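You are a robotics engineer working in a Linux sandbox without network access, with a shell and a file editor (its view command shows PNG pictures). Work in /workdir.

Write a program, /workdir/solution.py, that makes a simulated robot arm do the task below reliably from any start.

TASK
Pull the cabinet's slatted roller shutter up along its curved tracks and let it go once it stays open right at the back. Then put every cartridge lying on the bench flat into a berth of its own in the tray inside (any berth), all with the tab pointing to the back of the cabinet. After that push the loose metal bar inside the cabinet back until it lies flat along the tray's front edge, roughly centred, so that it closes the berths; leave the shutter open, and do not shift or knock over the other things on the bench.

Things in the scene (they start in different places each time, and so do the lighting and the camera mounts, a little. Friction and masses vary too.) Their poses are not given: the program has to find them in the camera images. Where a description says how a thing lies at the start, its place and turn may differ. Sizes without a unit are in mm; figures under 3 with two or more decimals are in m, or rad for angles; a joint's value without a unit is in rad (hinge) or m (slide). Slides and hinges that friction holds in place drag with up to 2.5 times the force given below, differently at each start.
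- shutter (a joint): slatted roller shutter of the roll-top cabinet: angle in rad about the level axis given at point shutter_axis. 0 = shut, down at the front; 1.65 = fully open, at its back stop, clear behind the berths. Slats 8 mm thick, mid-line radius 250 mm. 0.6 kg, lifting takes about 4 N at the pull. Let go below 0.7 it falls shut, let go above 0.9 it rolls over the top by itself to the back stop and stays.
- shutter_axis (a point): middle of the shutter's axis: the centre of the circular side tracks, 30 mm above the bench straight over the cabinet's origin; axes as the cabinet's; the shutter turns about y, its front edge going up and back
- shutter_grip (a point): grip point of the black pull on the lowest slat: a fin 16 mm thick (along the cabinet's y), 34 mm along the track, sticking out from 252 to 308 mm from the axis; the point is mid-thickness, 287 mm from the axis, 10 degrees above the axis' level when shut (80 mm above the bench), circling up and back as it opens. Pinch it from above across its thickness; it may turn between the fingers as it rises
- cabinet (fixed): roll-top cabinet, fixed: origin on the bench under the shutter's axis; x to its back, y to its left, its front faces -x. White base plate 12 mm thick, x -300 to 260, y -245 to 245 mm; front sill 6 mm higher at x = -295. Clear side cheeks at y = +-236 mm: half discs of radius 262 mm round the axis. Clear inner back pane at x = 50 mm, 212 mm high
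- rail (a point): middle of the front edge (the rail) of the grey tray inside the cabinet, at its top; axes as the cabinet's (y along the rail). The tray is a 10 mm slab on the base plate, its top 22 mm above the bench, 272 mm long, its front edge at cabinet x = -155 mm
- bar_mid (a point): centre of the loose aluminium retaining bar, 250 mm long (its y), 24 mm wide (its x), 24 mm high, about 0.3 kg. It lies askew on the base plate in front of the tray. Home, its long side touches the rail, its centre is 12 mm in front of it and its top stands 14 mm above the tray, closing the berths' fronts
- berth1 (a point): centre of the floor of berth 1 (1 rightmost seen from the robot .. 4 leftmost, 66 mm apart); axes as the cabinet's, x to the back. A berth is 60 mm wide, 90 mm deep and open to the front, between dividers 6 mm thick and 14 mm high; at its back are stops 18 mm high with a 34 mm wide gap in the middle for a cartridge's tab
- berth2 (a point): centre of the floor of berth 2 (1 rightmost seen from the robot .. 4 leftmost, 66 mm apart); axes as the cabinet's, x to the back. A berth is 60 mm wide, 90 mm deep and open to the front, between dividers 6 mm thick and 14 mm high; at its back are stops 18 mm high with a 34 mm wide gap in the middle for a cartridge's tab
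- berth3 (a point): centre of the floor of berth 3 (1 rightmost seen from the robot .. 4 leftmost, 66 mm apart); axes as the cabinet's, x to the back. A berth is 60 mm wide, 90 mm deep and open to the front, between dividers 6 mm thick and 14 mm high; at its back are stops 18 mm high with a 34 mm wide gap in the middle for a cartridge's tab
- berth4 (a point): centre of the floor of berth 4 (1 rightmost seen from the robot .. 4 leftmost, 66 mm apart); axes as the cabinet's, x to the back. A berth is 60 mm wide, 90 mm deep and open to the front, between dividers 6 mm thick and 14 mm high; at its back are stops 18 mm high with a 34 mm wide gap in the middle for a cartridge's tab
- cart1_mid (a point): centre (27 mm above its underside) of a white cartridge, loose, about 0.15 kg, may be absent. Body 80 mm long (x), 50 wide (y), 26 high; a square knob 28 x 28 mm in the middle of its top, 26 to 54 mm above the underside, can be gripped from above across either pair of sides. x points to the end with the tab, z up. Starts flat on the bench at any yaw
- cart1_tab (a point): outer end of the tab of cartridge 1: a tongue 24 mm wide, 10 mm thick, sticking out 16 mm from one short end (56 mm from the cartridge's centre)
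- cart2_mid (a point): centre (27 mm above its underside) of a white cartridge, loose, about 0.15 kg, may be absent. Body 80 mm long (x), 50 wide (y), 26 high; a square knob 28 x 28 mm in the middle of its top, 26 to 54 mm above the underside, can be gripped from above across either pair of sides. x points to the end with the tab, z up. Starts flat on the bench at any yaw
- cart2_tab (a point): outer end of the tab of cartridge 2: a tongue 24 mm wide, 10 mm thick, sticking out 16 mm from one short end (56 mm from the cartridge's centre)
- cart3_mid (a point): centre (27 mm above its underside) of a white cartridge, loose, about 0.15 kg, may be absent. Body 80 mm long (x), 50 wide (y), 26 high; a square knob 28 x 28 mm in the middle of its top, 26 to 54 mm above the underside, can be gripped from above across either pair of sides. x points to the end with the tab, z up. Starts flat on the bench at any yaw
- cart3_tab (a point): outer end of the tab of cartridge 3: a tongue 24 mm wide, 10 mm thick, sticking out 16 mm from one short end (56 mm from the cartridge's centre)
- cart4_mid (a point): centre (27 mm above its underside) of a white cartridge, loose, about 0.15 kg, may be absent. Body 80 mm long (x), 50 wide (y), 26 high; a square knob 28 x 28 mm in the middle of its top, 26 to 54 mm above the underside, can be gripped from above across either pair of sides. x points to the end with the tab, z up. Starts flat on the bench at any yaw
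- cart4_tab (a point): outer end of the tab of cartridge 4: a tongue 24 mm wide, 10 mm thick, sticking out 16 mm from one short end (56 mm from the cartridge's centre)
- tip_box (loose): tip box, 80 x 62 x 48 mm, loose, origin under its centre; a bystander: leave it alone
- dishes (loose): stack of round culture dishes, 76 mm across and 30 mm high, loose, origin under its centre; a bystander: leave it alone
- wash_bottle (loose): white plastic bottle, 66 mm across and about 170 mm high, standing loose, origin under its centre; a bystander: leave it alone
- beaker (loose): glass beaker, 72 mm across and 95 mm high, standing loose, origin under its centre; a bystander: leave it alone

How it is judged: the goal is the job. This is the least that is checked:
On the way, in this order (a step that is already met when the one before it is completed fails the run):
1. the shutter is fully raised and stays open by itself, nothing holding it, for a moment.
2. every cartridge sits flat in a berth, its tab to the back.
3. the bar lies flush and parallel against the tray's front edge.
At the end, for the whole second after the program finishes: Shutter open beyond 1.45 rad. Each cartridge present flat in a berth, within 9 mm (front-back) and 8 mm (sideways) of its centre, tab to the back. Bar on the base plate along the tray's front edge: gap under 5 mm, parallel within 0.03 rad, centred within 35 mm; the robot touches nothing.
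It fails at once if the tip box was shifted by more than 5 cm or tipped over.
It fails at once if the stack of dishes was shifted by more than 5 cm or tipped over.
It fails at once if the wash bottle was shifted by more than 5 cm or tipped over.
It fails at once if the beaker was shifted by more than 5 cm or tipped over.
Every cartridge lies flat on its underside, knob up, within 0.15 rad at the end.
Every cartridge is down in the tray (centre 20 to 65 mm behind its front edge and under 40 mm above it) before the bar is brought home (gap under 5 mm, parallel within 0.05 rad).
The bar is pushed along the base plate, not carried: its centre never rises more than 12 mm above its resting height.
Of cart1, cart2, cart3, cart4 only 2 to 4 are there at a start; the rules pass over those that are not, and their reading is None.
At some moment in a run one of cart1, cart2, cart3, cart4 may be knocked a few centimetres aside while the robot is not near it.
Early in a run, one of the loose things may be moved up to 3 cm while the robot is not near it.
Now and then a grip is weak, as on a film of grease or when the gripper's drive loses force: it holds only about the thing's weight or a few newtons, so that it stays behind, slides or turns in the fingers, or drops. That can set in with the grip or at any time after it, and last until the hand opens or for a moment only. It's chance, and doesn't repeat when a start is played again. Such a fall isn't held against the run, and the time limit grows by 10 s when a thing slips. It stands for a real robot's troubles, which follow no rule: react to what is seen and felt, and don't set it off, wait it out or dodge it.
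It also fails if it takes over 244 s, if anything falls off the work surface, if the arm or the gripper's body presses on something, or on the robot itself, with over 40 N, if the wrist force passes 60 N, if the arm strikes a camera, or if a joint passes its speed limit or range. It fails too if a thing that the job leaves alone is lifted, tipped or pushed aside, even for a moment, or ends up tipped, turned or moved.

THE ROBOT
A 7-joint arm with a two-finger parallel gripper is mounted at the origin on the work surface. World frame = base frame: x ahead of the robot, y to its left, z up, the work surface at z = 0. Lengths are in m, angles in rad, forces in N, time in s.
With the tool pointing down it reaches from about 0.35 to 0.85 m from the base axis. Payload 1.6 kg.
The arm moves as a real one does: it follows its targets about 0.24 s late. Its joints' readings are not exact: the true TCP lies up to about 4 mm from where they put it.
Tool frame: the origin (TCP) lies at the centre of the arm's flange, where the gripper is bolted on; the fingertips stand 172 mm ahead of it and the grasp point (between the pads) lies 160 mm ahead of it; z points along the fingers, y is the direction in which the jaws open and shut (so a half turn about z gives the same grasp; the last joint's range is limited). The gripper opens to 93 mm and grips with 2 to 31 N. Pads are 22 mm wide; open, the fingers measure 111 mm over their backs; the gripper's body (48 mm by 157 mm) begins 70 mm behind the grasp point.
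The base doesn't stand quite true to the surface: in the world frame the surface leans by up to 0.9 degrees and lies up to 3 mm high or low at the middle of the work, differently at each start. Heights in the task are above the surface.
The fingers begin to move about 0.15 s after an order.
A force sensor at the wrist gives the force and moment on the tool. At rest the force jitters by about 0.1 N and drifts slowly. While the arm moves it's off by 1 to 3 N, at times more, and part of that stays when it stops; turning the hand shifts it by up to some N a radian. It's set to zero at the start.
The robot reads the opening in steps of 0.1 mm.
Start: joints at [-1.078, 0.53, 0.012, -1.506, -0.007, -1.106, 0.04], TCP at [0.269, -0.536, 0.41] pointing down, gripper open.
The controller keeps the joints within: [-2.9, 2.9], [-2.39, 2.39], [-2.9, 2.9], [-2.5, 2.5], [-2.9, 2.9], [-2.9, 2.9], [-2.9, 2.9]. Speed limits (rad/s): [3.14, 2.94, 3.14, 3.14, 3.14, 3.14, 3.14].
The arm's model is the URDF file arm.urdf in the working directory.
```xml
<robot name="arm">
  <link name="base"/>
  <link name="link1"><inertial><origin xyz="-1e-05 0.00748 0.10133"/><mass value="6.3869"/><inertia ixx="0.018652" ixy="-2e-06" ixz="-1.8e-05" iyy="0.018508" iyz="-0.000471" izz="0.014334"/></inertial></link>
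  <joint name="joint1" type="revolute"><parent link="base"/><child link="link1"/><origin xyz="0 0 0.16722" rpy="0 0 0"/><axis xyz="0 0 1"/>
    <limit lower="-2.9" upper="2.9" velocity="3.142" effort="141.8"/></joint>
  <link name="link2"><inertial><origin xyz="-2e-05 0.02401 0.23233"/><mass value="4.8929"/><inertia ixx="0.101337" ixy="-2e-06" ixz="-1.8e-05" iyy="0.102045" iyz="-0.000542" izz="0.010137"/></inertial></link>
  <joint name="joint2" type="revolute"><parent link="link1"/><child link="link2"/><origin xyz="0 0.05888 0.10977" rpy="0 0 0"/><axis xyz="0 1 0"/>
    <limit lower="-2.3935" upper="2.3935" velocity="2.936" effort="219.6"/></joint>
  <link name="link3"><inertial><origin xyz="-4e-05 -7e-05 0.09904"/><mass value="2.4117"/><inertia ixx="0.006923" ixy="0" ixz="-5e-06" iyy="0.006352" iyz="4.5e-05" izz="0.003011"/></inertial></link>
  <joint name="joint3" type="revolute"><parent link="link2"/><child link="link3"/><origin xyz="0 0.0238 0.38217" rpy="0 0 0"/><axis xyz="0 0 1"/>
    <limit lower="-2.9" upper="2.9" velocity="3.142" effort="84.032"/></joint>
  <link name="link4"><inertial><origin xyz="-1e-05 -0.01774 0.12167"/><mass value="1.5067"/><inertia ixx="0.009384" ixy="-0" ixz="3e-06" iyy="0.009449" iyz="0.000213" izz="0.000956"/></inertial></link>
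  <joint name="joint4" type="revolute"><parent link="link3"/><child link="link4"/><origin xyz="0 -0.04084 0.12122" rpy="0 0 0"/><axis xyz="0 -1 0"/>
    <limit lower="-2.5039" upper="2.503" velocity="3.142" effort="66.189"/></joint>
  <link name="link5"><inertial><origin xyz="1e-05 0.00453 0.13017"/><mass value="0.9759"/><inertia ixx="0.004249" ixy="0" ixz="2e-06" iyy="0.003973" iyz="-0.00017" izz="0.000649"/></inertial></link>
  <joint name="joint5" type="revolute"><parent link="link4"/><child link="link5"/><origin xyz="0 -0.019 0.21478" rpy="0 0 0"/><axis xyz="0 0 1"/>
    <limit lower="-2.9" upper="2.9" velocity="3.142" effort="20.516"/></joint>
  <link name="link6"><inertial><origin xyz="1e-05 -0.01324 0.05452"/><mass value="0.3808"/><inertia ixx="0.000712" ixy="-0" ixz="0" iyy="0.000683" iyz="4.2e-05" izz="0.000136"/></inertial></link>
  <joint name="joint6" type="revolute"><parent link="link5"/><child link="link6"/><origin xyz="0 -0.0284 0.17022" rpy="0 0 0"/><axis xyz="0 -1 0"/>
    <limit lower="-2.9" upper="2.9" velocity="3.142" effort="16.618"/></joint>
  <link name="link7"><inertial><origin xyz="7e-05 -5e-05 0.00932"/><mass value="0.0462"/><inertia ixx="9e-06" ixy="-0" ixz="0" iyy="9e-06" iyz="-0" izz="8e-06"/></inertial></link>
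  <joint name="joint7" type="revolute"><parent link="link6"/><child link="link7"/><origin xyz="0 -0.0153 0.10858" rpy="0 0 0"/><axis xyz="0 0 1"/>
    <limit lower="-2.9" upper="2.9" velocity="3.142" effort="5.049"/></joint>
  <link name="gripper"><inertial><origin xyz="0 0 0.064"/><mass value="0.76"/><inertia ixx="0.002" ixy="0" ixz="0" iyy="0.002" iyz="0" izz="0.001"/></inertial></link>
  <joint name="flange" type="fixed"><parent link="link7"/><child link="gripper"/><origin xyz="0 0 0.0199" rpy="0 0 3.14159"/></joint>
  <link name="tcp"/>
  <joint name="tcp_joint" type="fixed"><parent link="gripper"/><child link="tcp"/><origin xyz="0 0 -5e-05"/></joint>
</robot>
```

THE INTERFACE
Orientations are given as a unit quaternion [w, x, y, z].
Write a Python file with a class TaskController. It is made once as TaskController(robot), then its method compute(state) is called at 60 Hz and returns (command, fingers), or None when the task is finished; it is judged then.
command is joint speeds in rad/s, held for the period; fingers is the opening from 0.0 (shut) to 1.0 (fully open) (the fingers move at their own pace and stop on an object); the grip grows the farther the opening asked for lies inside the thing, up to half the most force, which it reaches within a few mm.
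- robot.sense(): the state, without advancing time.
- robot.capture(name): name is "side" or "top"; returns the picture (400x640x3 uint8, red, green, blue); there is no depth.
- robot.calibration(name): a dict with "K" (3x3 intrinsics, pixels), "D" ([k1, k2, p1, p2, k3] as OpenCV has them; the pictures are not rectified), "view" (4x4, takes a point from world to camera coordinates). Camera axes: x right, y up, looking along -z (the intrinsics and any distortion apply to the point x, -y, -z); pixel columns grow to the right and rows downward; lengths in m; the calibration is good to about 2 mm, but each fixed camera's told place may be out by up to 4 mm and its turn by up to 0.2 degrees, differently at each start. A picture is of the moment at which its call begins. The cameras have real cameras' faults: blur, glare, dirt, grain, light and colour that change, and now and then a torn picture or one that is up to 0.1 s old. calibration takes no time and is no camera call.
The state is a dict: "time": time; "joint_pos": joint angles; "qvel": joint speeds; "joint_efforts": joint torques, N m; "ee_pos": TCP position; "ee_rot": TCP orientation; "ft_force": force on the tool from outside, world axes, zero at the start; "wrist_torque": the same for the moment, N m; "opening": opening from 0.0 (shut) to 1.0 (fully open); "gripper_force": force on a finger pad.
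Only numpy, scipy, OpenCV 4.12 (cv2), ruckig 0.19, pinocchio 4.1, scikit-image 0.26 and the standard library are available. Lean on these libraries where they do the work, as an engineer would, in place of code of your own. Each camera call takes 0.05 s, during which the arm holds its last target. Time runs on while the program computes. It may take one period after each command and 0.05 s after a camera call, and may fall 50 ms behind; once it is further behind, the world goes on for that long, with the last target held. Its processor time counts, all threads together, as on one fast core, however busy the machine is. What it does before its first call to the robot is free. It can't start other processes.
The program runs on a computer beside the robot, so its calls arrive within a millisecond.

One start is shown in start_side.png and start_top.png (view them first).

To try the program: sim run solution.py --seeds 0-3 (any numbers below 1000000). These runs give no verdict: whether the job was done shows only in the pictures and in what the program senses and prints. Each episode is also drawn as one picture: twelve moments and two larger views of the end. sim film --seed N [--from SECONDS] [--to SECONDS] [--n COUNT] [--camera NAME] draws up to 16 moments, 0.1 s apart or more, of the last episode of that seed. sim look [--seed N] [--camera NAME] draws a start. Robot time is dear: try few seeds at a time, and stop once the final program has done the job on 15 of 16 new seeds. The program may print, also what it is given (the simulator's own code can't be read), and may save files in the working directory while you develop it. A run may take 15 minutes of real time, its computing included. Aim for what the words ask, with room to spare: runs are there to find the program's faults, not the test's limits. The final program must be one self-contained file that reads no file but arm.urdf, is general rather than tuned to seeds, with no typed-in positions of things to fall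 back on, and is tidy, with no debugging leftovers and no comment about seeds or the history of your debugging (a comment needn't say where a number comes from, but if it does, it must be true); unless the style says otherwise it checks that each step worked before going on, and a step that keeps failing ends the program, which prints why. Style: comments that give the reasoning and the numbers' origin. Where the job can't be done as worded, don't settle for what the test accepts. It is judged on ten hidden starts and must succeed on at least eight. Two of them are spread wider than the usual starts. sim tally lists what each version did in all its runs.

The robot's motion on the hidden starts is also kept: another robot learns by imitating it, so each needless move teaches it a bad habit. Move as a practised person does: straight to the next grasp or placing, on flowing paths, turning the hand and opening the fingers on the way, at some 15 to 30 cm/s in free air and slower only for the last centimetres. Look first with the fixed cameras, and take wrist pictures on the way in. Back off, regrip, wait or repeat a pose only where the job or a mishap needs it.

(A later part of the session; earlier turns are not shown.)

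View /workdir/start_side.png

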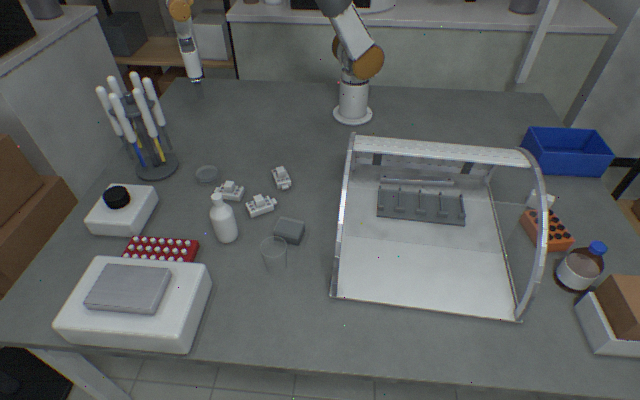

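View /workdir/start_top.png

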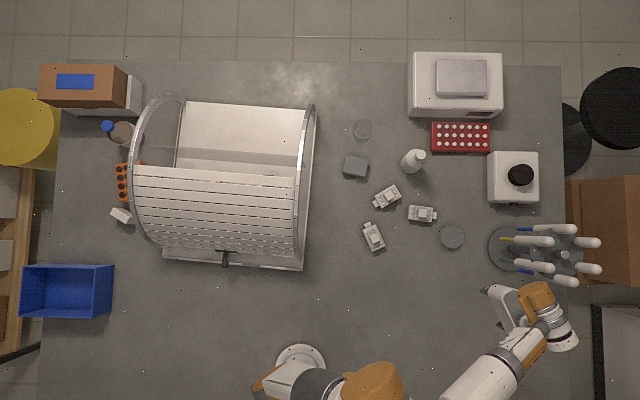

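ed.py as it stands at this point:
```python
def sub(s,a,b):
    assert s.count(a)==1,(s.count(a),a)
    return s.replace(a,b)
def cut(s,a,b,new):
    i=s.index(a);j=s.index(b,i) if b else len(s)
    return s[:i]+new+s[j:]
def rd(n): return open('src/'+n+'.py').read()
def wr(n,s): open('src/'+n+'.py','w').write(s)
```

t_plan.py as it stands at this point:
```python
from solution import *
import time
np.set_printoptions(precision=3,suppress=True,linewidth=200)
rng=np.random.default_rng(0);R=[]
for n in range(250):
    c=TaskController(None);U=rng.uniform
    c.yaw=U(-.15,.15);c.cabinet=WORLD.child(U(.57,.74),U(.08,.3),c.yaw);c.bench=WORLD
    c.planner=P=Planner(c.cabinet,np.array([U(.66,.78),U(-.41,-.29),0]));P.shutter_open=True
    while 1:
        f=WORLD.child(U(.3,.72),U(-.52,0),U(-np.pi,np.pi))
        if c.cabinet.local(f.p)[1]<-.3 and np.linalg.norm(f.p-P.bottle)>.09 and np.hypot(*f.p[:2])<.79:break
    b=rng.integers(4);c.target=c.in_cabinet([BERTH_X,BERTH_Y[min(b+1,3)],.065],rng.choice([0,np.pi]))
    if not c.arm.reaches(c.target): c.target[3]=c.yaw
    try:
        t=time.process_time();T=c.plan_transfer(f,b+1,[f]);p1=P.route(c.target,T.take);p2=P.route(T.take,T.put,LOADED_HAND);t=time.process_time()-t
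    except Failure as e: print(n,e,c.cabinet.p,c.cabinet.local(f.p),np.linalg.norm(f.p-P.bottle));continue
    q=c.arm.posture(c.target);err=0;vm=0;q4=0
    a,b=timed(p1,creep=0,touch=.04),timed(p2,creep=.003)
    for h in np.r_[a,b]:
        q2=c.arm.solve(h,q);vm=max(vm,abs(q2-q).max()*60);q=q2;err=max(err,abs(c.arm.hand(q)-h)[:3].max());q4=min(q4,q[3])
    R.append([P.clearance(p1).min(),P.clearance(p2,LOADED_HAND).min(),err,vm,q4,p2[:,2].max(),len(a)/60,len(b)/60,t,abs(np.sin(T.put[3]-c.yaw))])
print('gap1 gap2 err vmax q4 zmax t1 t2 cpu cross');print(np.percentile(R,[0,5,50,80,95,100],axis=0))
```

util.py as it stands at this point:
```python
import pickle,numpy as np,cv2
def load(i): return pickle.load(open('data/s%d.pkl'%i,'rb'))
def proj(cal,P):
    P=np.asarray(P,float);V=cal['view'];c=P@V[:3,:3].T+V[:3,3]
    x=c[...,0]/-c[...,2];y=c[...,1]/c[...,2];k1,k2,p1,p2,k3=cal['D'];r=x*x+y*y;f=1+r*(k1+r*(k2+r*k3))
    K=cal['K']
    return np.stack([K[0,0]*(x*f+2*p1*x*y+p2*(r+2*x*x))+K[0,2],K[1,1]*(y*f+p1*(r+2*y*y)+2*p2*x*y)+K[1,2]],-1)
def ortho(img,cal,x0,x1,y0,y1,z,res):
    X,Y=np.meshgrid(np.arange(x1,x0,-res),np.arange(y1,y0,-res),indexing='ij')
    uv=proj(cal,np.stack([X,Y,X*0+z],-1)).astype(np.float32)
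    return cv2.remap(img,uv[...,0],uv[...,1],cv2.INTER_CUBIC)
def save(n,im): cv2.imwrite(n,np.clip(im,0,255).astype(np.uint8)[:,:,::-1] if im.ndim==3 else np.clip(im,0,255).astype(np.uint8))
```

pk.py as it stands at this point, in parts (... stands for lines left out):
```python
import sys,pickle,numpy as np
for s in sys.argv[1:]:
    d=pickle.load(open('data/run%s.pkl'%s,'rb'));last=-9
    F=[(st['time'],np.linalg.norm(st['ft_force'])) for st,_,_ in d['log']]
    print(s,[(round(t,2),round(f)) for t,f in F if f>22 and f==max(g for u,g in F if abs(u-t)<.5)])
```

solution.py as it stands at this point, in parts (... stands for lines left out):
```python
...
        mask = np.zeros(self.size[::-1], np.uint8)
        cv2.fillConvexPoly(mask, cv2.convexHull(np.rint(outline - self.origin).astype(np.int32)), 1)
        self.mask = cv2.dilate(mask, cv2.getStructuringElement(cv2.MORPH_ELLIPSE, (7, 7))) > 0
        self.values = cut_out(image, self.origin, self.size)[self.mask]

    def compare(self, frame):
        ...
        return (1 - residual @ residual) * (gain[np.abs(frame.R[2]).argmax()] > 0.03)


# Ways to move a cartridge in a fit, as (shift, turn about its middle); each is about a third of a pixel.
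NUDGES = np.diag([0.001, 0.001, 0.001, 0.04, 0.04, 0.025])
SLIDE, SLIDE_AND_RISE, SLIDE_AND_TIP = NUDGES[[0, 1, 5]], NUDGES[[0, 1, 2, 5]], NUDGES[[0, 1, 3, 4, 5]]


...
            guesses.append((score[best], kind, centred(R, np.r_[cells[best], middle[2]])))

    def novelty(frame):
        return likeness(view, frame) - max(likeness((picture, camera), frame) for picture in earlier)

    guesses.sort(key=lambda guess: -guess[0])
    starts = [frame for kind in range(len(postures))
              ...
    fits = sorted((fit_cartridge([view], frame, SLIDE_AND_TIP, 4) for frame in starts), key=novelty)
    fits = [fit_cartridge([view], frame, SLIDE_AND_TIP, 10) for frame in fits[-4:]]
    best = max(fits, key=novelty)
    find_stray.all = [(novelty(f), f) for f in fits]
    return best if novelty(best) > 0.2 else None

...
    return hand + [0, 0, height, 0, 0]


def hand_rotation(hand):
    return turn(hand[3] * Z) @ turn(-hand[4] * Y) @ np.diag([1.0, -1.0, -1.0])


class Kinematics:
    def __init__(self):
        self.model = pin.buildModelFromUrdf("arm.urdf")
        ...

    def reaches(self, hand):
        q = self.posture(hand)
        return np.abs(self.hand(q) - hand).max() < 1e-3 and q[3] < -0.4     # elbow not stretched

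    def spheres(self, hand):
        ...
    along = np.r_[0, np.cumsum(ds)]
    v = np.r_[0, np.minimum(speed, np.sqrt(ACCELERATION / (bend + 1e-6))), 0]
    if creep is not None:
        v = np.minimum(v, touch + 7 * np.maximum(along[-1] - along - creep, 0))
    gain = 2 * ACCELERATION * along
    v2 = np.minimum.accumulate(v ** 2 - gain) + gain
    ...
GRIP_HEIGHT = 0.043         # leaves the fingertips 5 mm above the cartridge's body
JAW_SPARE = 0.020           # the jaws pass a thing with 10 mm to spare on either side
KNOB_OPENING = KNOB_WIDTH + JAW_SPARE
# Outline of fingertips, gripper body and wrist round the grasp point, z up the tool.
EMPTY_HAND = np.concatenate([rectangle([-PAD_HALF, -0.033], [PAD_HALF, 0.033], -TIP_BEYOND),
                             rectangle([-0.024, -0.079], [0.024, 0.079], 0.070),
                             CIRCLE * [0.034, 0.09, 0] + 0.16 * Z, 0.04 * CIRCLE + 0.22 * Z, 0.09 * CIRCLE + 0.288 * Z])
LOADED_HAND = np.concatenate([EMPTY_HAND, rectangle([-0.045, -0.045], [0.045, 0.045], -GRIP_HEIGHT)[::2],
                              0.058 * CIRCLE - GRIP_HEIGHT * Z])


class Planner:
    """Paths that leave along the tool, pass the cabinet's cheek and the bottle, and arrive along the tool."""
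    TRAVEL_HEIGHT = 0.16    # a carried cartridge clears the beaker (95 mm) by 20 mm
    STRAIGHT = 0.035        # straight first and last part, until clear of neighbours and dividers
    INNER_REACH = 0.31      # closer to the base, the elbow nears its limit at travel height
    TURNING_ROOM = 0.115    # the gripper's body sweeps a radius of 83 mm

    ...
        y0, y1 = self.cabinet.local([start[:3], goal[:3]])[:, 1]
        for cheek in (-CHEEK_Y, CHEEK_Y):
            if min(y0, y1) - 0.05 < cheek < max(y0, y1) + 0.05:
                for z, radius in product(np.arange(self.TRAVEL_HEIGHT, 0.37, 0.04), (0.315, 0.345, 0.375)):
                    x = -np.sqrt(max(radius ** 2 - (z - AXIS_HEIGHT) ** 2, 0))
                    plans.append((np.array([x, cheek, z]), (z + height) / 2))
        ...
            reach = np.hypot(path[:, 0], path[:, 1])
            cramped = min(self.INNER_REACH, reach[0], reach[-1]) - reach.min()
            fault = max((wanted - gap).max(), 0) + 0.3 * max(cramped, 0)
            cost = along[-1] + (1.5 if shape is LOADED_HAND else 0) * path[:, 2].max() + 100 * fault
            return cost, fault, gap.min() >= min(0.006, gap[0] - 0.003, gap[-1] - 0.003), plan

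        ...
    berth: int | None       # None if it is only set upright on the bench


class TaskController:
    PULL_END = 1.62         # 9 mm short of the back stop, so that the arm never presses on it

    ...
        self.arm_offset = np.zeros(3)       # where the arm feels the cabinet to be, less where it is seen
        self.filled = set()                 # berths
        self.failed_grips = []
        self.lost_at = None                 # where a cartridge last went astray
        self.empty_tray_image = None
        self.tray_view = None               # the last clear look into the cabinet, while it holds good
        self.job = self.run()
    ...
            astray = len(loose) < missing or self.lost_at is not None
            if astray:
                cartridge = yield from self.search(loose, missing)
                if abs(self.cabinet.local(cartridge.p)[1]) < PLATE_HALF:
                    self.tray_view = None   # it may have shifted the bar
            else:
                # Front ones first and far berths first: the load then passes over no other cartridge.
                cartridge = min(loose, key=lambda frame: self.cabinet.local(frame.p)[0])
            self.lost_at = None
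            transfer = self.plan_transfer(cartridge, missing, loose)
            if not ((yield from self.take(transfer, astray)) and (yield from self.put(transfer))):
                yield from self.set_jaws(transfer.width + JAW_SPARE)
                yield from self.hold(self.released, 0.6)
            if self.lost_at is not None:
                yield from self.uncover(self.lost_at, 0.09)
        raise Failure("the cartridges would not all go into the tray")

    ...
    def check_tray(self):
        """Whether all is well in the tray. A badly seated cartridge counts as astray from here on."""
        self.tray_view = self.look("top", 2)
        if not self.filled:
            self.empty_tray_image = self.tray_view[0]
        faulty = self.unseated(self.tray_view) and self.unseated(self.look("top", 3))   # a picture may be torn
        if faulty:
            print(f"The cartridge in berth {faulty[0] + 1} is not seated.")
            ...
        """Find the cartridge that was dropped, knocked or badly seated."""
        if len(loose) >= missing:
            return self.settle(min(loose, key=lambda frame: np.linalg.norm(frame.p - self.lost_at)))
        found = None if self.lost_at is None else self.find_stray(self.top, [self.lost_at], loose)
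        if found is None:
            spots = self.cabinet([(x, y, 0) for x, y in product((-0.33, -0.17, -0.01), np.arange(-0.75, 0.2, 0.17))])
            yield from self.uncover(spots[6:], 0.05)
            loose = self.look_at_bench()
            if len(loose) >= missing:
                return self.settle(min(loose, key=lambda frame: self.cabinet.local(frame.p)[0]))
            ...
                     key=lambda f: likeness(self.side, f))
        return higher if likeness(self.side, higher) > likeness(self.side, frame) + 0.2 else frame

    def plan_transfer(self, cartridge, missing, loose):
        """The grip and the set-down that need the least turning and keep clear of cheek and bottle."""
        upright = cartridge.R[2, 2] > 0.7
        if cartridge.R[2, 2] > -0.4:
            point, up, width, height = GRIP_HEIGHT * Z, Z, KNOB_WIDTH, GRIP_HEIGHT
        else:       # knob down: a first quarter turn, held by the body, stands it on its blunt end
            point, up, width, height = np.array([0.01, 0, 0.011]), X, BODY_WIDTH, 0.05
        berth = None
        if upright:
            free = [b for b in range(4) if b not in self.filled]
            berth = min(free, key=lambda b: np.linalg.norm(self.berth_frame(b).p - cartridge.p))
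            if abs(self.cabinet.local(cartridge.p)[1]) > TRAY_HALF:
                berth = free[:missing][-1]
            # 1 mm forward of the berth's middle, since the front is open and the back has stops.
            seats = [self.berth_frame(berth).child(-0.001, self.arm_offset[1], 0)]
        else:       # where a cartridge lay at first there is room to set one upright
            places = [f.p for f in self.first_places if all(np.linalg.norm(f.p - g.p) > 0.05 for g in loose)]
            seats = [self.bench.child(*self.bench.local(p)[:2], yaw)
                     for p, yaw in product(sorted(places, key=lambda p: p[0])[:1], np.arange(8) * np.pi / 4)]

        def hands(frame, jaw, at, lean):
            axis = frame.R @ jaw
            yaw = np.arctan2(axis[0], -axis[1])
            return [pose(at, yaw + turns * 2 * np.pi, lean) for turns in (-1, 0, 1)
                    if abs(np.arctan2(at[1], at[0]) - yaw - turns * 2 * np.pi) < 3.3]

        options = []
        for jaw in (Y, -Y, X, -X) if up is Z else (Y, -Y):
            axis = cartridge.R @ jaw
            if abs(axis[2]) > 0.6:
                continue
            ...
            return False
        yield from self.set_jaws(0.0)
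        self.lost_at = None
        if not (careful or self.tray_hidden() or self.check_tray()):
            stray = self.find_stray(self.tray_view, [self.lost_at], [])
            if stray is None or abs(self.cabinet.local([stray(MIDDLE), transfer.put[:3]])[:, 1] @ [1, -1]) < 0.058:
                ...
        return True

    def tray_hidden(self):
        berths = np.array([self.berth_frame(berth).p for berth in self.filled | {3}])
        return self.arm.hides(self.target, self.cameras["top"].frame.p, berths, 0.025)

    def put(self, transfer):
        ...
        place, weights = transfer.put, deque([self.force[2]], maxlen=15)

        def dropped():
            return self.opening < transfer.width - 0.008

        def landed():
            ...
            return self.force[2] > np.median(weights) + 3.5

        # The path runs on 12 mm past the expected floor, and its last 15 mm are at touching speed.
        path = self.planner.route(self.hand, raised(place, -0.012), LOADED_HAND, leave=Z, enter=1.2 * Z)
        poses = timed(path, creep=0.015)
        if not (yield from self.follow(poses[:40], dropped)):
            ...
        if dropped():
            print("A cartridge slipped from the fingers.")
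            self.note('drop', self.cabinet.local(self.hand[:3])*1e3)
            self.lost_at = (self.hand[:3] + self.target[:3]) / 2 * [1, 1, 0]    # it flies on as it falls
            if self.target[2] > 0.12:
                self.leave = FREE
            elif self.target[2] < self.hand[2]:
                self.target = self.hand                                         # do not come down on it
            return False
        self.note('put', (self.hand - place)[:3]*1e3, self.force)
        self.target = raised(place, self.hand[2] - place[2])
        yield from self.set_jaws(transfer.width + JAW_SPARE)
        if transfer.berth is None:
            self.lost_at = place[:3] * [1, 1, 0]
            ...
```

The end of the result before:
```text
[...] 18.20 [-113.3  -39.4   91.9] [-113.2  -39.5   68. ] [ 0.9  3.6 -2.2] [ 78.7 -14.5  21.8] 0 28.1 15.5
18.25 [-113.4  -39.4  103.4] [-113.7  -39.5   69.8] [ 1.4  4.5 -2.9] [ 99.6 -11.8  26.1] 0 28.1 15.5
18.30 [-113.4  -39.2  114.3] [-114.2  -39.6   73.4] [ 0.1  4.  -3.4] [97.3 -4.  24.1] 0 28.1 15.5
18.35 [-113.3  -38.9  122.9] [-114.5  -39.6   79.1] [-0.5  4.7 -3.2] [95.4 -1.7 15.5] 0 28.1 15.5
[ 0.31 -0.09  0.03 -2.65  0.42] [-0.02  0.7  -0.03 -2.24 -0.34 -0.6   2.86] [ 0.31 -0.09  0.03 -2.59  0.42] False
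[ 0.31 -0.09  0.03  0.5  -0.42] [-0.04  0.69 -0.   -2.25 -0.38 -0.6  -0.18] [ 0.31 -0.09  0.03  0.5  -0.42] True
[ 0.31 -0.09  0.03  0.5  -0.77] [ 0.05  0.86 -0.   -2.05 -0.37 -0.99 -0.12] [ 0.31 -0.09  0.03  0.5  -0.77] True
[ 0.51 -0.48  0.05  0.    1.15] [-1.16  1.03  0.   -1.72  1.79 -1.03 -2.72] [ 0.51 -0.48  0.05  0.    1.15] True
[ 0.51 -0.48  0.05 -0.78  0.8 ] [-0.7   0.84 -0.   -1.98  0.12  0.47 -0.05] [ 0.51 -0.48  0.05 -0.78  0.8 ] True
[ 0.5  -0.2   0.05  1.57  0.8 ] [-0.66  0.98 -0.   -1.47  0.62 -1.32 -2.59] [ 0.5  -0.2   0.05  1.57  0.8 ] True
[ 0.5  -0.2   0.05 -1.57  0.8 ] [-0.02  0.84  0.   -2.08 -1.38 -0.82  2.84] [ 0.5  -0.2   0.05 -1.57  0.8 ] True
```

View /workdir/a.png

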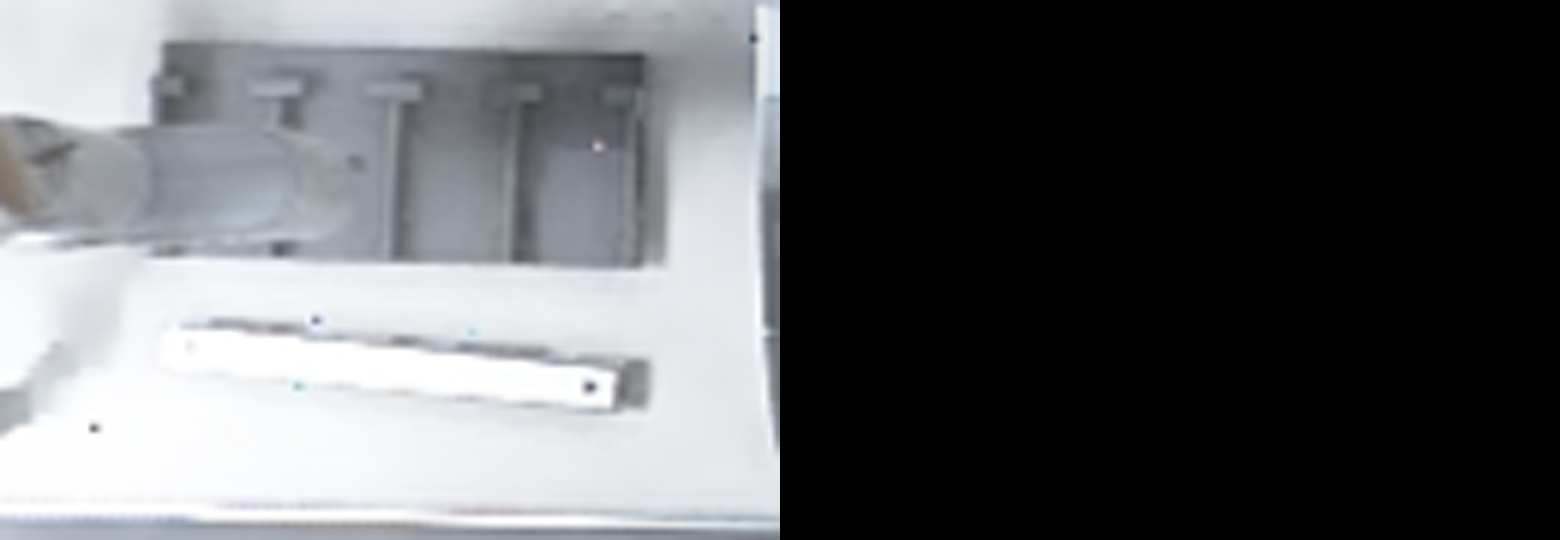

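```bash
cd /workdir; cat > t_top.py <<'E'
from solution import *
import time,sys
np.set_printoptions(precision=2,suppress=True,linewidth=200)
rng=np.random.default_rng(0);ok={}
for n in range(90):
    c=TaskController(None);U=rng.uniform
    c.yaw=U(-.08,.08);c.cabinet=WORLD.child(U(.6,.71),U(.12,.27),c.yaw);c.bench=WORLD
    c.planner=P=Planner(c.cabinet,np.array([.72,-.35,0]));P.shutter_open=True
    c.first_places=[WORLD.child(U(.38,.55),U(-.48,-.2),0)]
    while 1:
        p=np.array([U(-.38,-.12),U(-.45,.1),.04])
        if np.hypot(*c.cabinet(p)[:2])>.29 and (abs(p[1]+.236)>.04 or p[0]<-.3):break
    kind=n%3;f=centred(turn(U(0,6.3)*Z)@turn([np.pi/2*X,np.pi*X,-np.pi/2*Y][kind]),c.cabinet(p))
    c.target=pose([.35,.3,.2],0)
    try:
        t=time.process_time();T=c.plan_transfer(f,2,[]);p1=P.route(c.target,T.take);p2=P.route(T.take,T.put,getattr(T,'load',None) if hasattr(T,'load') else LOADED_HAND,leave=Z,enter=Z);t=time.process_time()-t
        q=c.arm.posture(c.target);err=0;vm=0
        for h in np.r_[timed(p1),timed(p2)]:
            q2=c.arm.solve(h,q);vm=max(vm,abs(q2-q).max()*60);q=q2;err=max(err,abs(wrap(c.arm.hand(q)-h)).max())
        r='ok' if err<.01 and vm<3.5 else 'track'
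        if r!='ok':print(n,kind,r,T.take,T.put,'%.3f %.1f t%.2f'%(err,vm,t))
    except Failure as e: r=str(e)[:14];print(n,kind,e,p,f.R[:,2])
    ok[kind,r]=ok.get((kind,r),0)+1
print(sorted(ok.items()))
E
OMP_NUM_THREADS=1 python3 t_top.py
```

```text
0 0 track [ 0.47  0.01  0.04 -3.26 -0.42] [ 0.38 -0.25  0.05  1.57  1.15] 0.241 43.5 t0.09
5 2 a cartridge lies where the hand cannot take it [-0.15 -0.33  0.04] [0.71 0.71 0.  ]
6 0 track [ 0.33 -0.01  0.04 -0.62 -0.42] [ 0.42 -0.23  0.05  1.57  1.15] 0.000 4.8 t0.05
7 1 track [ 0.34 -0.25  0.06  0.51  0.77] [ 0.39 -0.37  0.05  0.79 -0.8 ] 0.008 5.7 t0.03
8 2 a cartridge lies where the hand cannot take it [-0.35 -0.1   0.04] [-0.9   0.43  0.  ]
9 0 a cartridge lies where the hand cannot take it [-0.12  0.07  0.04] [0.24 0.97 0.  ]
10 1 track [ 0.48  0.13  0.06 -0.41 -0.42] [ 0.51 -0.36  0.05 -0.79  1.15] 0.181 14.3 t0.02
11 2 track [ 0.51  0.36  0.04 -0.25  0.77] [ 0.54 -0.48  0.05  0.79 -0.8 ] 0.176 9.2 t0.04
12 0 track [ 0.38  0.25  0.04 -2.04 -0.77] [ 0.52 -0.35  0.05 -1.57  0.8 ] 0.000 3.7 t0.03
13 1 a cartridge lies where the hand cannot take it [-0.19 -0.11  0.04] [ 0. -0. -1.]
14 2 a cartridge lies where the hand cannot take it [-0.36  0.01  0.04] [-0.91 -0.41  0.  ]
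16 1 a cartridge lies where the hand cannot take it [-0.23 -0.29  0.04] [ 0.  0. -1.]
17 2 track [0.43 0.25 0.04 0.92 0.57] [ 0.44 -0.33  0.05  0.79 -1.  ] 0.000 15.3 t0.03
20 2 a cartridge lies where the hand cannot take it [-0.3  -0.3   0.04] [-0.66  0.75  0.  ]
21 0 a cartridge lies where the hand cannot take it [-0.33  0.03  0.04] [-0.92 -0.39  0.  ]
22 1 track [ 0.39 -0.13  0.06  1.08  0.77] [ 0.51 -0.24  0.05  0.79 -0.8 ] 0.000 5.7 t0.03
23 2 a cartridge lies where the hand cannot take it [-0.23 -0.34  0.04] [0.99 0.17 0.  ]
24 0 there is no clear way for the hand [-0.18  0.09  0.04] [-0.54  0.84  0.  ]
26 2 track [ 0.51 -0.27  0.04 -0.65 -0.77] [ 0.45 -0.46  0.05 -0.79  0.8 ] 0.104 65.4 t0.03
27 0 track [ 0.34 -0.19  0.04 -1.13 -0.97] [ 0.51 -0.22  0.05 -0.    0.6 ] 0.000 6.8 t0.03
28 1 a cartridge lies where the hand cannot take it [-0.3  -0.06  0.04] [ 0.  0. -1.]
29 2 a cartridge lies where the hand cannot take it [-0.17 -0.18  0.04] [-1.    0.05  0.  ]
30 0 track [0.47 0.15 0.04 1.04 0.42] [ 0.46 -0.25  0.05 -1.57 -1.15] 0.000 5.7 t0.03
31 1 a cartridge lies where the hand cannot take it [-0.18 -0.18  0.04] [ 0.  0. -1.]
33 0 a cartridge lies where the hand cannot take it [-0.38 -0.04  0.04] [-0.79 -0.61  0.  ]
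34 1 track [ 0.43  0.35  0.06 -0.15 -0.57] [ 0.55 -0.24  0.05  0.79  1.  ] 0.013 5.4 t0.03
35 2 a cartridge lies where the hand cannot take it [-0.2  -0.29  0.04] [-0.12  0.99  0.  ]
36 0 track [ 0.38 -0.22  0.04  1.17  0.77] [ 0.39 -0.35  0.05  0.79 -0.8 ] 0.000 4.8 t0.03
37 1 a cartridge lies where the hand cannot take it [-0.2  -0.14  0.04] [-0. -0. -1.]
38 2 there is no clear way for the hand [-0.28 -0.04  0.04] [ 0.93 -0.37  0.  ]
41 2 a cartridge lies where the hand cannot take it [-0.24 -0.33  0.04] [0.93 0.36 0.  ]
42 0 a cartridge lies where the hand cannot take it [-0.36 -0.31  0.04] [-0.46  0.89  0.  ]
43 1 there is no clear way for the hand [-0.2  -0.37  0.04] [ 0.  0. -1.]
44 2 there is no clear way for the hand [-0.23 -0.19  0.04] [ 0.04 -1.    0.  ]
45 0 a cartridge lies where the hand cannot take it [-0.28 -0.32  0.04] [-1. -0.  0.]
48 0 track [ 0.36  0.15  0.04 -1.02 -0.57] [ 0.54 -0.25  0.05  0.79  1.  ] 0.000 6.5 t0.03
49 1 track [ 0.52 -0.16  0.06 -1.05 -0.77] [ 0.54 -0.45  0.05 -0.79  0.8 ] 0.080 15.4 t0.02
50 2 there is no clear way for the hand [-0.23  0.09  0.04] [-0.53  0.85  0.  ]
51 0 track [ 0.39  0.17  0.04 -0.5  -0.57] [ 0.44 -0.33  0.05 -0.79  1.  ] 0.126 9.8 t0.04
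52 1 track [0.43 0.14 0.06 0.55 0.42] [ 0.51 -0.45  0.05  0.79 -1.15] 0.000 10.2 t0.05
53 2 there is no clear way for the hand [-0.2  -0.07  0.04] [-0.33 -0.94  0.  ]
54 0 track [ 0.46 -0.14  0.04 -0.59 -0.77] [ 0.52 -0.34  0.05 -0.    0.8 ] 0.000 4.5 t0.04
57 0 a cartridge lies where the hand cannot take it [-0.33 -0.41  0.04] [-0.99 -0.16  0.  ]
58 1 a cartridge lies where the hand cannot take it [-0.23 -0.16  0.04] [ 0.  0. -1.]
60 0 track [ 0.48 -0.22  0.04  0.8   0.77] [ 0.55 -0.36  0.05  0.79 -0.8 ] 0.000 5.9 t0.04
61 1 a cartridge lies where the hand cannot take it [-0.13  0.04  0.04] [-0. -0. -1.]
62 2 a cartridge lies where the hand cannot take it [-0.18 -0.17  0.04] [-0.4  -0.91  0.  ]
63 0 a cartridge lies where the hand cannot take it [-0.18 -0.11  0.04] [0.89 0.45 0.  ]
66 0 a cartridge lies where the hand cannot take it [-0.27 -0.28  0.04] [ 0.99 -0.11  0.  ]
67 1 a cartridge lies where the hand cannot take it [-0.23 -0.1   0.04] [-0. -0. -1.]
68 2 a cartridge lies where the hand cannot take it [-0.34 -0.01  0.04] [-0.99 -0.14  0.  ]
70 1 track [ 0.44  0.17  0.06 -1.27 -0.42] [ 0.49 -0.46  0.05 -0.79  1.15] 0.258 4.7 t0.02
71 2 track [ 0.38  0.17  0.04 -0.25 -0.57] [ 0.43 -0.22  0.05  0.79  1.  ] 0.000 3.7 t0.04
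72 0 track [ 0.34 -0.23  0.04 -0.17  0.42] [ 0.43 -0.23  0.05 -0.   -1.15] 0.022 6.4 t0.04
74 2 track [0.36 0.06 0.04 1.45 0.57] [ 0.45 -0.31  0.05 -0.79 -1.  ] 0.000 6.3 t0.04
75 0 track [ 0.49  0.18  0.04 -0.54 -0.42] [ 0.45 -0.44  0.05 -0.79  1.15] 0.315 8.8 t0.03
76 1 there is no clear way for the hand [-0.14 -0.44  0.04] [ 0. -0. -1.]
77 2 track [ 0.48 -0.2   0.04  1.56  0.77] [ 0.46 -0.42  0.05  1.57 -0.8 ] 0.000 5.3 t0.02
78 0 there is no clear way for the hand [-0.33 -0.28  0.04] [0.69 0.72 0.  ]
79 1 track [ 0.52 -0.16  0.06  0.06 -0.97] [ 0.41 -0.24  0.05 -0.    0.6 ] 0.000 5.4 t0.03
80 2 track [ 0.39 -0.12  0.04 -0.84 -0.97] [ 0.39 -0.26  0.05 -0.    0.6 ] 0.000 6.0 t0.05
81 0 there is no clear way for the hand [-0.26  0.07  0.04] [ 0.19 -0.98  0.  ]
82 1 a cartridge lies where the hand cannot take it [-0.32 -0.05  0.04] [ 0.  0. -1.]
83 2 track [ 0.34 -0.14  0.04  1.42  0.77] [ 0.53 -0.23  0.05  0.   -0.8 ] 0.000 4.4 t0.04
87 0 a cartridge lies where the hand cannot take it [-0.22 -0.3   0.04] [0.66 0.76 0.  ]
88 1 track [ 0.39  0.25  0.06 -0.21  0.42] [ 0.4  -0.34  0.05 -0.79 -1.15] 0.000 5.3 t0.03
89 2 a cartridge lies where the hand cannot take it [-0.27 -0.35  0.04] [-0.21  0.98  0.  ]
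[((0, 'a cartridge li'), 9), ((0, 'ok'), 6), ((0, 'there is no cl'), 3), ((0, 'track'), 12), ((1, 'a cartridge li'), 9), ((1, 'ok'), 10), ((1, 'there is no cl'), 2), ((1, 'track'), 9), ((2, 'a cartridge li'), 11), ((2, 'ok'), 7), ((2, 'there is no cl'), 4), ((2, 'track'), 8)]
```

```bash
cd /workdir; python3 - <<'E'
from ed import *
s=rd('e_motion')
s=cut(s,"LOADED_HAND = np","\n\nclass Planner",'''

def loaded_hand(hand, cartridge):
    """The hand's outline with that of the underside of the cartridge that it takes."""
    underside = np.concatenate([rectangle(*BODY, 0), rectangle(*TAB, TAB[0, 2])])
    return np.concatenate([EMPTY_HAND, hand_frame(hand).local(cartridge(underside))])
''')
s=sub(s,"(1.5 if shape is LOADED_HAND else 0)","(0 if shape is EMPTY_HAND else 1.5)")
s=cut(s,"def hand_rotation","class Kinematics",'''def hand_frame(hand):
    """Frame at the grasp point, z up the tool."""
    return Frame(turn(hand[3] * Z) @ turn(-hand[4] * Y), hand[:3])


def hand_rotation(hand):
    """The tool's axes, z along the fingers."""
    return hand_frame(hand).R * [1, -1, -1]


''')
s=sub(s,"        return np.abs(self.hand(q) - hand).max() < 1e-3 and q[3] < -0.4     # elbow not stretched",
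"        bent = q[3] < -0.4 and q[5] < (-0.35 if hand[4] else -0.15)      # a straight elbow or wrist is singular\n        return bent and np.abs(self.hand(q) - hand).max() < 1e-3")
s=sub(s,"touch + 7 *","touch + 5.5 *")
s=sub(s,"INNER_REACH = 0.31 ","INNER_REACH = 0.295")
s=sub(s,"(0.315, 0.345, 0.375)","(0.31, 0.335, 0.36, 0.385)")
s=sub(s,"# Outline of fingertips, gripper body and wrist round the grasp point, z up the tool.","# Outline of fingertips, gripper body and wrist in the hand's frame.")
wr('e_motion',s)

s=rd('f_job')
s=cut(s,"    def plan_transfer(","    def take(",'''    def plan_transfer(self, cartridge, missing, loose):
        """The grip and the set-down that need the least turning and keep clear of cheek and bottle."""
        if cartridge.R[2, 2] > 0.7:
            free = [b for b in range(4) if b not in self.filled]
            berth = free[:missing][-1]
            if abs(self.cabinet.local(cartridge.p)[1]) < TRAY_HALF:
                berth = min(free, key=lambda b: np.linalg.norm(self.berth_frame(b).p - cartridge.p))
            options = berthings(cartridge, self.berth_frame(berth).child(-0.001, self.arm_offset[1], 0), berth)
        else:       # where a cartridge lay at first there is room to right one
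            places = [f.p for f in self.first_places if all(np.linalg.norm(f.p - g.p) > 0.065 for g in loose)]
            options = rightings(cartridge, min(places, key=np.linalg.norm, default=cartridge.p * [1, 1, 0]))

        def cost(option):
            drawback, transfer = option
            take, put = transfer.take, transfer.put
            gap = self.planner.clearance([take, put]).min()
            turning = abs(take[3] - self.target[3]) + abs(put[3] - take[3]) + 0.3 * abs(put[3] - self.yaw)
            failed = sum(np.linalg.norm(take[:3] - old[:3]) < 0.01 and abs(np.sin(take[3] - old[3])) < 0.3
                         for old in self.failed_grips)
            return drawback + turning + 1500 * max(0.015 - gap, 0) + 15 * failed if gap > 0.003 else np.inf

        for price, transfer in sorted(((cost(option), option[1]) for option in options), key=lambda pair: pair[0]):
            ends = product((transfer.take, transfer.put), (0, 0.1))
            if price < np.inf and all(self.arm.reaches(raised(hand, rise)) for hand, rise in ends):
                self.note('plan', transfer.take, transfer.put, transfer.berth)
                return transfer
        raise Failure("a cartridge lies where the hand cannot take it")

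''')
s=sub(s,"            options = berthings(","            # 1 mm forward of the berth's middle, since the front is open and the back has stops.\n            options = berthings(")
s=sub(s,"class TaskController:",'''def windings(point, jaw_axis, lean):
    """The hand poses with the jaws along an axis that lie within, or nearly within, the last joint's range."""
    yaw, bearing = np.arctan2(jaw_axis[0], -jaw_axis[1]), np.arctan2(point[1], point[0])
    return [pose(point, a, lean) for a in yaw + 2 * np.pi * np.arange(-1, 2) if abs(bearing - a) < 3.3]


def lean_along(direction, jaw_axis):
    """The lean that lines the hand up with a direction."""
    return np.arctan2(-direction @ np.cross(Z, jaw_axis), direction[2])


SLANTS = (0, -0.25, 0.25, -0.45, 0.45)      # leaning a little gets the gripper's body into a tight spot


def berthings(cartridge, seat, berth):
    """Ways to move an upright cartridge to its seat, as (drawback counted in rad of turning, Transfer).
    The jaws centre a thing along their own axis and a berth is tightest sideways, so a grip across the
    cartridge's width is preferred."""
    for jaw, slant in product((Y, -Y, X, -X), SLANTS):
        axis = cartridge.R @ jaw
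        tilt = lean_along(cartridge.R[:, 2], axis)
        point = (GRIP_HEIGHT + 0.003 * (slant != 0)) * Z        # a slanted pad's corner hangs lower
        for take, put in product(windings(cartridge(point), axis, slant + tilt * (abs(tilt) > 0.06)),
                                 windings(seat(point), seat.R @ jaw, slant)):
            yield 4 * abs(jaw[0]) + 15 * abs(axis[2]) + 25 * abs(slant), Transfer(cartridge, take, put, KNOB_WIDTH, berth)


def rightings(cartridge, place):
    """Ways to take a toppled cartridge from above and set it down with the hand leaning far over, so that
    it tips the rest of the way. One that lies knob down is first stood on its blunt end."""
    if cartridge.R[2, 2] > -0.4:        # it falls flat from up to 55 degrees, going by its centre of volume
        point, up, width, slack, jaws = GRIP_HEIGHT * Z, Z, KNOB_WIDTH, 0.55, (Y, -Y, X, -X)
    else:                               # and onto its end from up to 12 degrees
        point, up, width, slack, jaws = np.array([0.012, 0, 0.011]), X, BODY_WIDTH, 0.05, (Y, -Y)
    for jaw, lean, heading_off in product(jaws, SLANTS, (0, -0.5, 0.5, -2.5, 2.5)):
        axis = cartridge.R @ jaw
        if abs(axis[2]) > 0.6:
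            continue
        needed = lean - lean_along(cartridge.R @ up, axis)
        needed -= np.clip(needed, -slack, slack)
        final = np.clip(needed, -1.1, 1.1)                      # any more and the gripper's body hangs too low
        across = turn((np.arctan2(place[1], place[0]) + heading_off) * Z) @ -Y
        for take, put in product(windings(cartridge(point), axis, lean), windings(place, across, final)):
            lowest = hand_frame(put)(hand_frame(take).local(cartridge(CORNERS)))[:, 2].min()
            drawback = 15 * abs(axis[2]) + 8 * abs(lean) + 100 * abs(needed - final)
            yield drawback, Transfer(cartridge, take, raised(put, place[2] - lowest), width, None)


class TaskController:''')
s=sub(s,"raised(place, -0.012), LOADED_HAND, leave=Z, enter=1.2 * Z)","raised(place, -0.012), loaded_hand(transfer.take, transfer.cartridge),\n                                  leave=Z, enter=1.2 * Z)")
s=sub(s,"return self.opening < transfer.width - 0.008","return self.opening < transfer.width - 0.004")
s=cut(s,"            self.lost_at = (self.hand[:3] + self.target","        self.note('put'",'''            self.lost_at = (self.hand[:3] + self.target[:3]) / 2 * [1, 1, 0]    # it flies on as it falls
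            self.lost_within = 0.05 + 0.5 * self.hand[2]
            self.leave = FREE if self.target[2] > 0.13 else Z
            if self.target[2] < min(self.hand[2], 0.13):
                # The lagging arm would come down on it: brake by setting the target well above.
                self.jaws, self.target = transfer.width + JAW_SPARE, raised(self.hand, 0.05)
                yield from self.hold(lambda: False, 0.15)
            return False
''')
s=sub(s,"yield from self.uncover(self.lost_at, 0.09)","yield from self.uncover(self.lost_at, self.lost_within)")
s=sub(s,"            self.lost_at = None\n            transfer","            self.lost_at, self.lost_within = None, 0.11\n            transfer")
s=sub(s,"self.lost_at = None                 # where a cartridge last went astray","self.lost_at = None                 # where a cartridge last went astray,\n        self.lost_within = 0.11             # and how far from there it may be")
s=sub(s,"        found = None if self.lost_at is None else self.find_stray(self.top, [self.lost_at], loose)\n","""        found = None
        if self.lost_at is not None:
            spots = self.lost_at + (0.1 * CIRCLE[1::2] if self.lost_within > 0.11 else FREE[None])
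            found = self.find_stray(self.top, spots, loose)
""")
s=sub(s,"""        if not (careful or self.tray_hidden() or self.check_tray()):""","""        if self.empty_tray_image is None:
            self.empty_tray_image = self.look("top")[0]
        if not (careful or self.tray_hidden() or self.check_tray()):""")
s=sub(s,"        if not self.filled:\n            self.empty_tray_image = self.tray_view[0]\n","")
s=sub(s,"""                self.cabinet.local(cartridge.p)""" if 0 else """                if abs(self.cabinet.local(cartridge.p)[1]) < PLATE_HALF:
                    self.tray_view = None   # it may have shifted the bar
""","""                if abs(self.cabinet.local(cartridge.p)[1]) < PLATE_HALF:
                    self.tray_view = None   # it may have shifted the bar
""")
s=sub(s,"for berth in self.filled | {3}])\n        return self.arm.hides(self.target, self.cameras[\"top\"].frame.p, berths, 0.025)","for berth in self.filled | {1}])\n        return self.arm.hides(self.target, self.cameras[\"top\"].frame.p, berths, 0.02)")
wr('f_job',s)

s=rd('c_cart')
s=sub(s,"        return likeness(view, frame) - max(likeness((picture, camera), frame) for picture in earlier)\n","""        patch = Patch(*view, frame)
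        old = max(likeness((picture, camera), frame) for picture in earlier)
        return (patch.likeness(frame) - old) * np.clip((patch.outline_seen(frame) - 0.35) / 0.35, 0, 1)
""")
s=sub(s,"\n\n# Ways to move",'''
    def outline_seen(self, frame):
        """How much of the drawing's outline shows as an edge, however faint."""
        shape = draw_cartridge(self.camera, frame, self.origin, self.size)[..., :3].sum(2)
        nx, ny = np.gradient(shape)
        gx, gy = slopes(self.pixels, 0.3, 0.012)
        return np.abs(nx * gx + ny * gy).sum() / np.hypot(nx, ny).sum()


# Ways to move''')
s=sub(s,"        self.values = cut_out(image, self.origin, self.size)[self.mask]","        self.pixels = cut_out(image, self.origin, self.size)\n        self.values = self.pixels[self.mask]")
s=sub(s,"[(novelty(f), f) for f in fits]","[(novelty(f) + 100 * round(10 * Patch(*view, f).outline_seen(f)), f) for f in fits]")
wr('c_cart',s)
E
cat src/[a-z]_*.py > solution.py; sed -i "s/getattr(T,'load',None) if hasattr(T,'load') else LOADED_HAND/loaded_hand(T.take,f)/" t_top.py; sed -i 's/LOADED_HAND/loaded_hand(T.take,f)/g' t_plan.py; export OMP_NUM_THREADS=1; python3 t_top.py; python3 t_plan.py
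python3 - <<'E'
from util import *
from solution import *
import time
np.set_printoptions(precision=2,suppress=True,linewidth=200)
for sd,t0,sp in((5,13.8,[-.2,-.07]),(2,14.9,[-.27,-.28]),(4,43.5,[-.14,-.04]),(7,15.2,[-.11,-.036]),(7,28.1,[-.14,-.1]),(9,37.7,[-.11,-.03])):
    d=pickle.load(open('data/run%s.pkl'%sd,'rb'));F=Frame(*d['cab']);k=d['cams']['top'];c=Camera(k[0],k[1],Frame(k[2],k[3]))
    P=[(t,p) for t,n,p in d['pics'] if n=='top'];g=lambda a,b:[p for t,p in P if a<t<b]
    e=[develop(x[:3]) for x in (g(-1,1),g(9,12)) if x]
    t=time.process_time();r=find_stray((develop(g(t0-.15,t0+.15)[-2:]),c),e,F([*sp,0])+.1*CIRCLE[1::2],[F.child(BERTH_X,BERTH_Y[b],0) for b in {4:[2,3],9:[2,3],7:[1] if t0>20 else []}.get(sd,[])])
    print(sd,len(e),'%.2f'%(time.process_time()-t),[(round(float(n),2),F.local(f(MIDDLE)),f.R[2]) for n,f in find_stray.all[-2:]], r and r.R[2])
E
```

```text
6 0 track [ 0.32 -0.01  0.04 -0.62  0.  ] [ 0.42 -0.23  0.05  1.99  1.02] 0.000 6.7 t0.08
10 1 there is no clear way for the hand [-0.19 -0.06  0.04] [-0. -0. -1.]
13 1 track [ 0.48  0.08  0.06  0.18 -0.25] [ 0.54 -0.47  0.05 -0.22  1.1 ] 0.000 3.7 t0.04
15 0 track [ 0.35  0.31  0.04 -0.15 -0.25] [ 0.48 -0.41  0.05 -0.21  0.77] 0.001 6.1 t0.04
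16 1 a cartridge lies where the hand cannot take it [-0.23 -0.29  0.04] [ 0.  0. -1.]
19 1 track [ 0.34  0.21  0.06  0.37 -0.45] [ 0.5  -0.22  0.05  2.09  1.07] 0.000 3.9 t0.05
20 2 a cartridge lies where the hand cannot take it [-0.3  -0.3   0.04] [-0.66  0.75  0.  ]
22 1 track [ 0.39 -0.13  0.06  1.08  0.45] [ 0.51 -0.24  0.05  0.06 -1.07] 0.000 3.8 t0.04
23 2 track [ 0.42 -0.17  0.04  0.17  0.  ] [ 0.53 -0.32  0.06  1.96  1.02] 0.000 3.6 t0.05
25 1 track [ 0.41  0.31  0.06  0.46 -0.25] [ 0.41 -0.32  0.05  1.84  1.1 ] 0.000 4.4 t0.05
26 2 track [ 0.5  -0.26  0.04 -0.65 -0.25] [ 0.45 -0.46  0.06 -0.3   0.77] 0.000 5.1 t0.05
27 0 track [ 0.34 -0.19  0.04  2.01  0.  ] [ 0.51 -0.22  0.05  2.09 -1.02] 0.000 3.8 t0.05
29 2 a cartridge lies where the hand cannot take it [-0.17 -0.18  0.04] [-1.    0.05  0.  ]
31 1 a cartridge lies where the hand cannot take it [-0.18 -0.18  0.04] [ 0.  0. -1.]
37 1 there is no clear way for the hand [-0.2  -0.14  0.04] [-0. -0. -1.]
38 2 track [ 0.43  0.23  0.04 -0.37 -0.25] [ 0.44 -0.43  0.06 -0.28  0.77] 0.000 7.9 t0.05
41 2 track [ 0.38 -0.18  0.04  0.37  0.45] [ 0.53 -0.26  0.06  2.05  1.1 ] 0.007 4.0 t0.04
43 1 there is no clear way for the hand [-0.2  -0.37  0.04] [ 0.  0. -1.]
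45 0 track [ 0.29 -0.1   0.04 -3.14  0.  ] [ 0.41 -0.21  0.05  2.04  1.02] 0.589 40.8 t0.05
48 0 track [0.36 0.15 0.04 2.12 0.  ] [ 0.54 -0.25  0.05  2.06 -1.02] 0.046 2.6 t0.05
49 1 track [ 0.52 -0.16  0.06 -1.05 -0.45] [ 0.54 -0.45  0.05 -0.2   1.07] 0.000 10.8 t0.05
51 0 track [ 0.39  0.17  0.04 -0.5   0.  ] [ 0.44 -0.33  0.05  1.85  1.02] 0.000 7.6 t0.05
54 0 track [ 0.45 -0.14  0.04 -0.59 -0.45] [ 0.52 -0.34  0.05 -0.08  0.57] 0.000 4.0 t0.04
61 1 track [ 0.51  0.15  0.06 -0.23 -0.25] [ 0.46 -0.43  0.05  1.75  1.1 ] 0.000 4.7 t0.04
63 0 track [0.49 0.04 0.04 0.47 0.  ] [ 0.38 -0.36  0.05  1.75  1.02] 0.000 3.9 t0.03
66 0 a cartridge lies where the hand cannot take it [-0.27 -0.28  0.04] [ 0.99 -0.11  0.  ]
67 1 track [ 0.41  0.13  0.06 -0.64 -0.25] [ 0.43 -0.29  0.05  1.9   1.1 ] 0.000 6.9 t0.03
70 1 track [0.44 0.17 0.06 1.87 0.45] [ 0.49 -0.46  0.05  1.75 -1.07] 0.000 3.9 t0.05
71 2 track [ 0.37  0.17  0.04 -0.25  0.  ] [ 0.43 -0.22  0.06  2.03  1.02] 0.013 7.6 t0.04
75 0 track [ 0.49  0.19  0.04 -0.54 -0.25] [ 0.45 -0.44  0.05 -0.27  0.77] 0.000 8.5 t0.05
80 2 track [ 0.39 -0.12  0.04 -0.84  0.  ] [ 0.39 -0.26  0.06  1.91  1.02] 0.000 6.0 t0.06
87 0 track [ 0.51 -0.06  0.04  0.86  0.45] [ 0.4  -0.45  0.05  1.66  1.1 ] 0.000 3.5 t0.02
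88 1 track [ 0.39  0.25  0.06 -0.21  0.45] [ 0.4  -0.34  0.05 -0.19 -1.07] 0.009 5.4 t0.03
[((0, 'a cartridge li'), 1), ((0, 'ok'), 19), ((0, 'track'), 10), ((1, 'a cartridge li'), 2), ((1, 'ok'), 16), ((1, 'there is no cl'), 3), ((1, 'track'), 9), ((2, 'a cartridge li'), 2), ((2, 'ok'), 22), ((2, 'track'), 6)]
gap1 gap2 err vmax q4 zmax t1 t2 cpu cross
[[ 0.011  0.005  0.     0.737 -2.463  0.149  2.583  2.883  0.031  0.   ]
 [ 0.02   0.019  0.     0.834 -2.394  0.16   2.817  3.117  0.035  0.   ]
 [ 0.03   0.024  0.     1.318 -2.307  0.16   3.425  3.717  0.053  0.   ]
 [ 0.035  0.027  0.     1.711 -2.214  0.2    3.75   4.037  0.059  0.   ]
 [ 0.039  0.033  0.     2.144 -2.108  0.28   4.05   4.317  0.065  1.   ]
 [ 0.041  0.042  0.086 28.531 -1.833  0.36   4.617  4.733  0.124  1.   ]]
5 2 1.13 [(700.29, array([-0.37, -0.15,  0.03]), array([ 0.96, -0.29,  0.02])), (800.6, array([-0.37, -0.16,  0.03]), array([ 0.15, -0.17, -0.97]))] [ 0.15 -0.17 -0.97]
2 2 1.06 [(900.84, array([-0.29, -0.34,  0.03]), array([ 0.03, -1.  , -0.07])), (800.85, array([-0.28, -0.34,  0.03]), array([ 0.16, -0.99, -0.02]))] [ 0.16 -0.99 -0.02]
4 2 1.03 [(800.56, array([-0.18, -0.06,  0.03]), array([0.02, 0.1 , 0.99])), (800.56, array([-0.18, -0.06,  0.03]), array([0.03, 0.09, 1.  ]))] [0.03 0.11 0.99]
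7 2 0.85 [(900.7, array([-0.11, -0.03,  0.03]), array([0.02, 0.23, 0.97])), (800.71, array([-0.12, -0.04,  0.03]), array([-0.07, -0.04, -1.  ]))] [0.02 0.23 0.97]
7 2 1.04 [(700.63, array([-0.18, -0.18,  0.03]), array([-0.09, -0.99,  0.14])), (700.67, array([-0.18, -0.18,  0.03]), array([-0.25, -0.96,  0.08]))] [-0.25 -0.96  0.08]
9 2 1.03 [(800.53, array([-0.13, -0.03,  0.04]), array([-0.19,  0.18,  0.97])), (800.54, array([-0.13, -0.03,  0.04]), array([-0.03,  0.15,  0.99]))] [-0.09  0.14  0.99]
```

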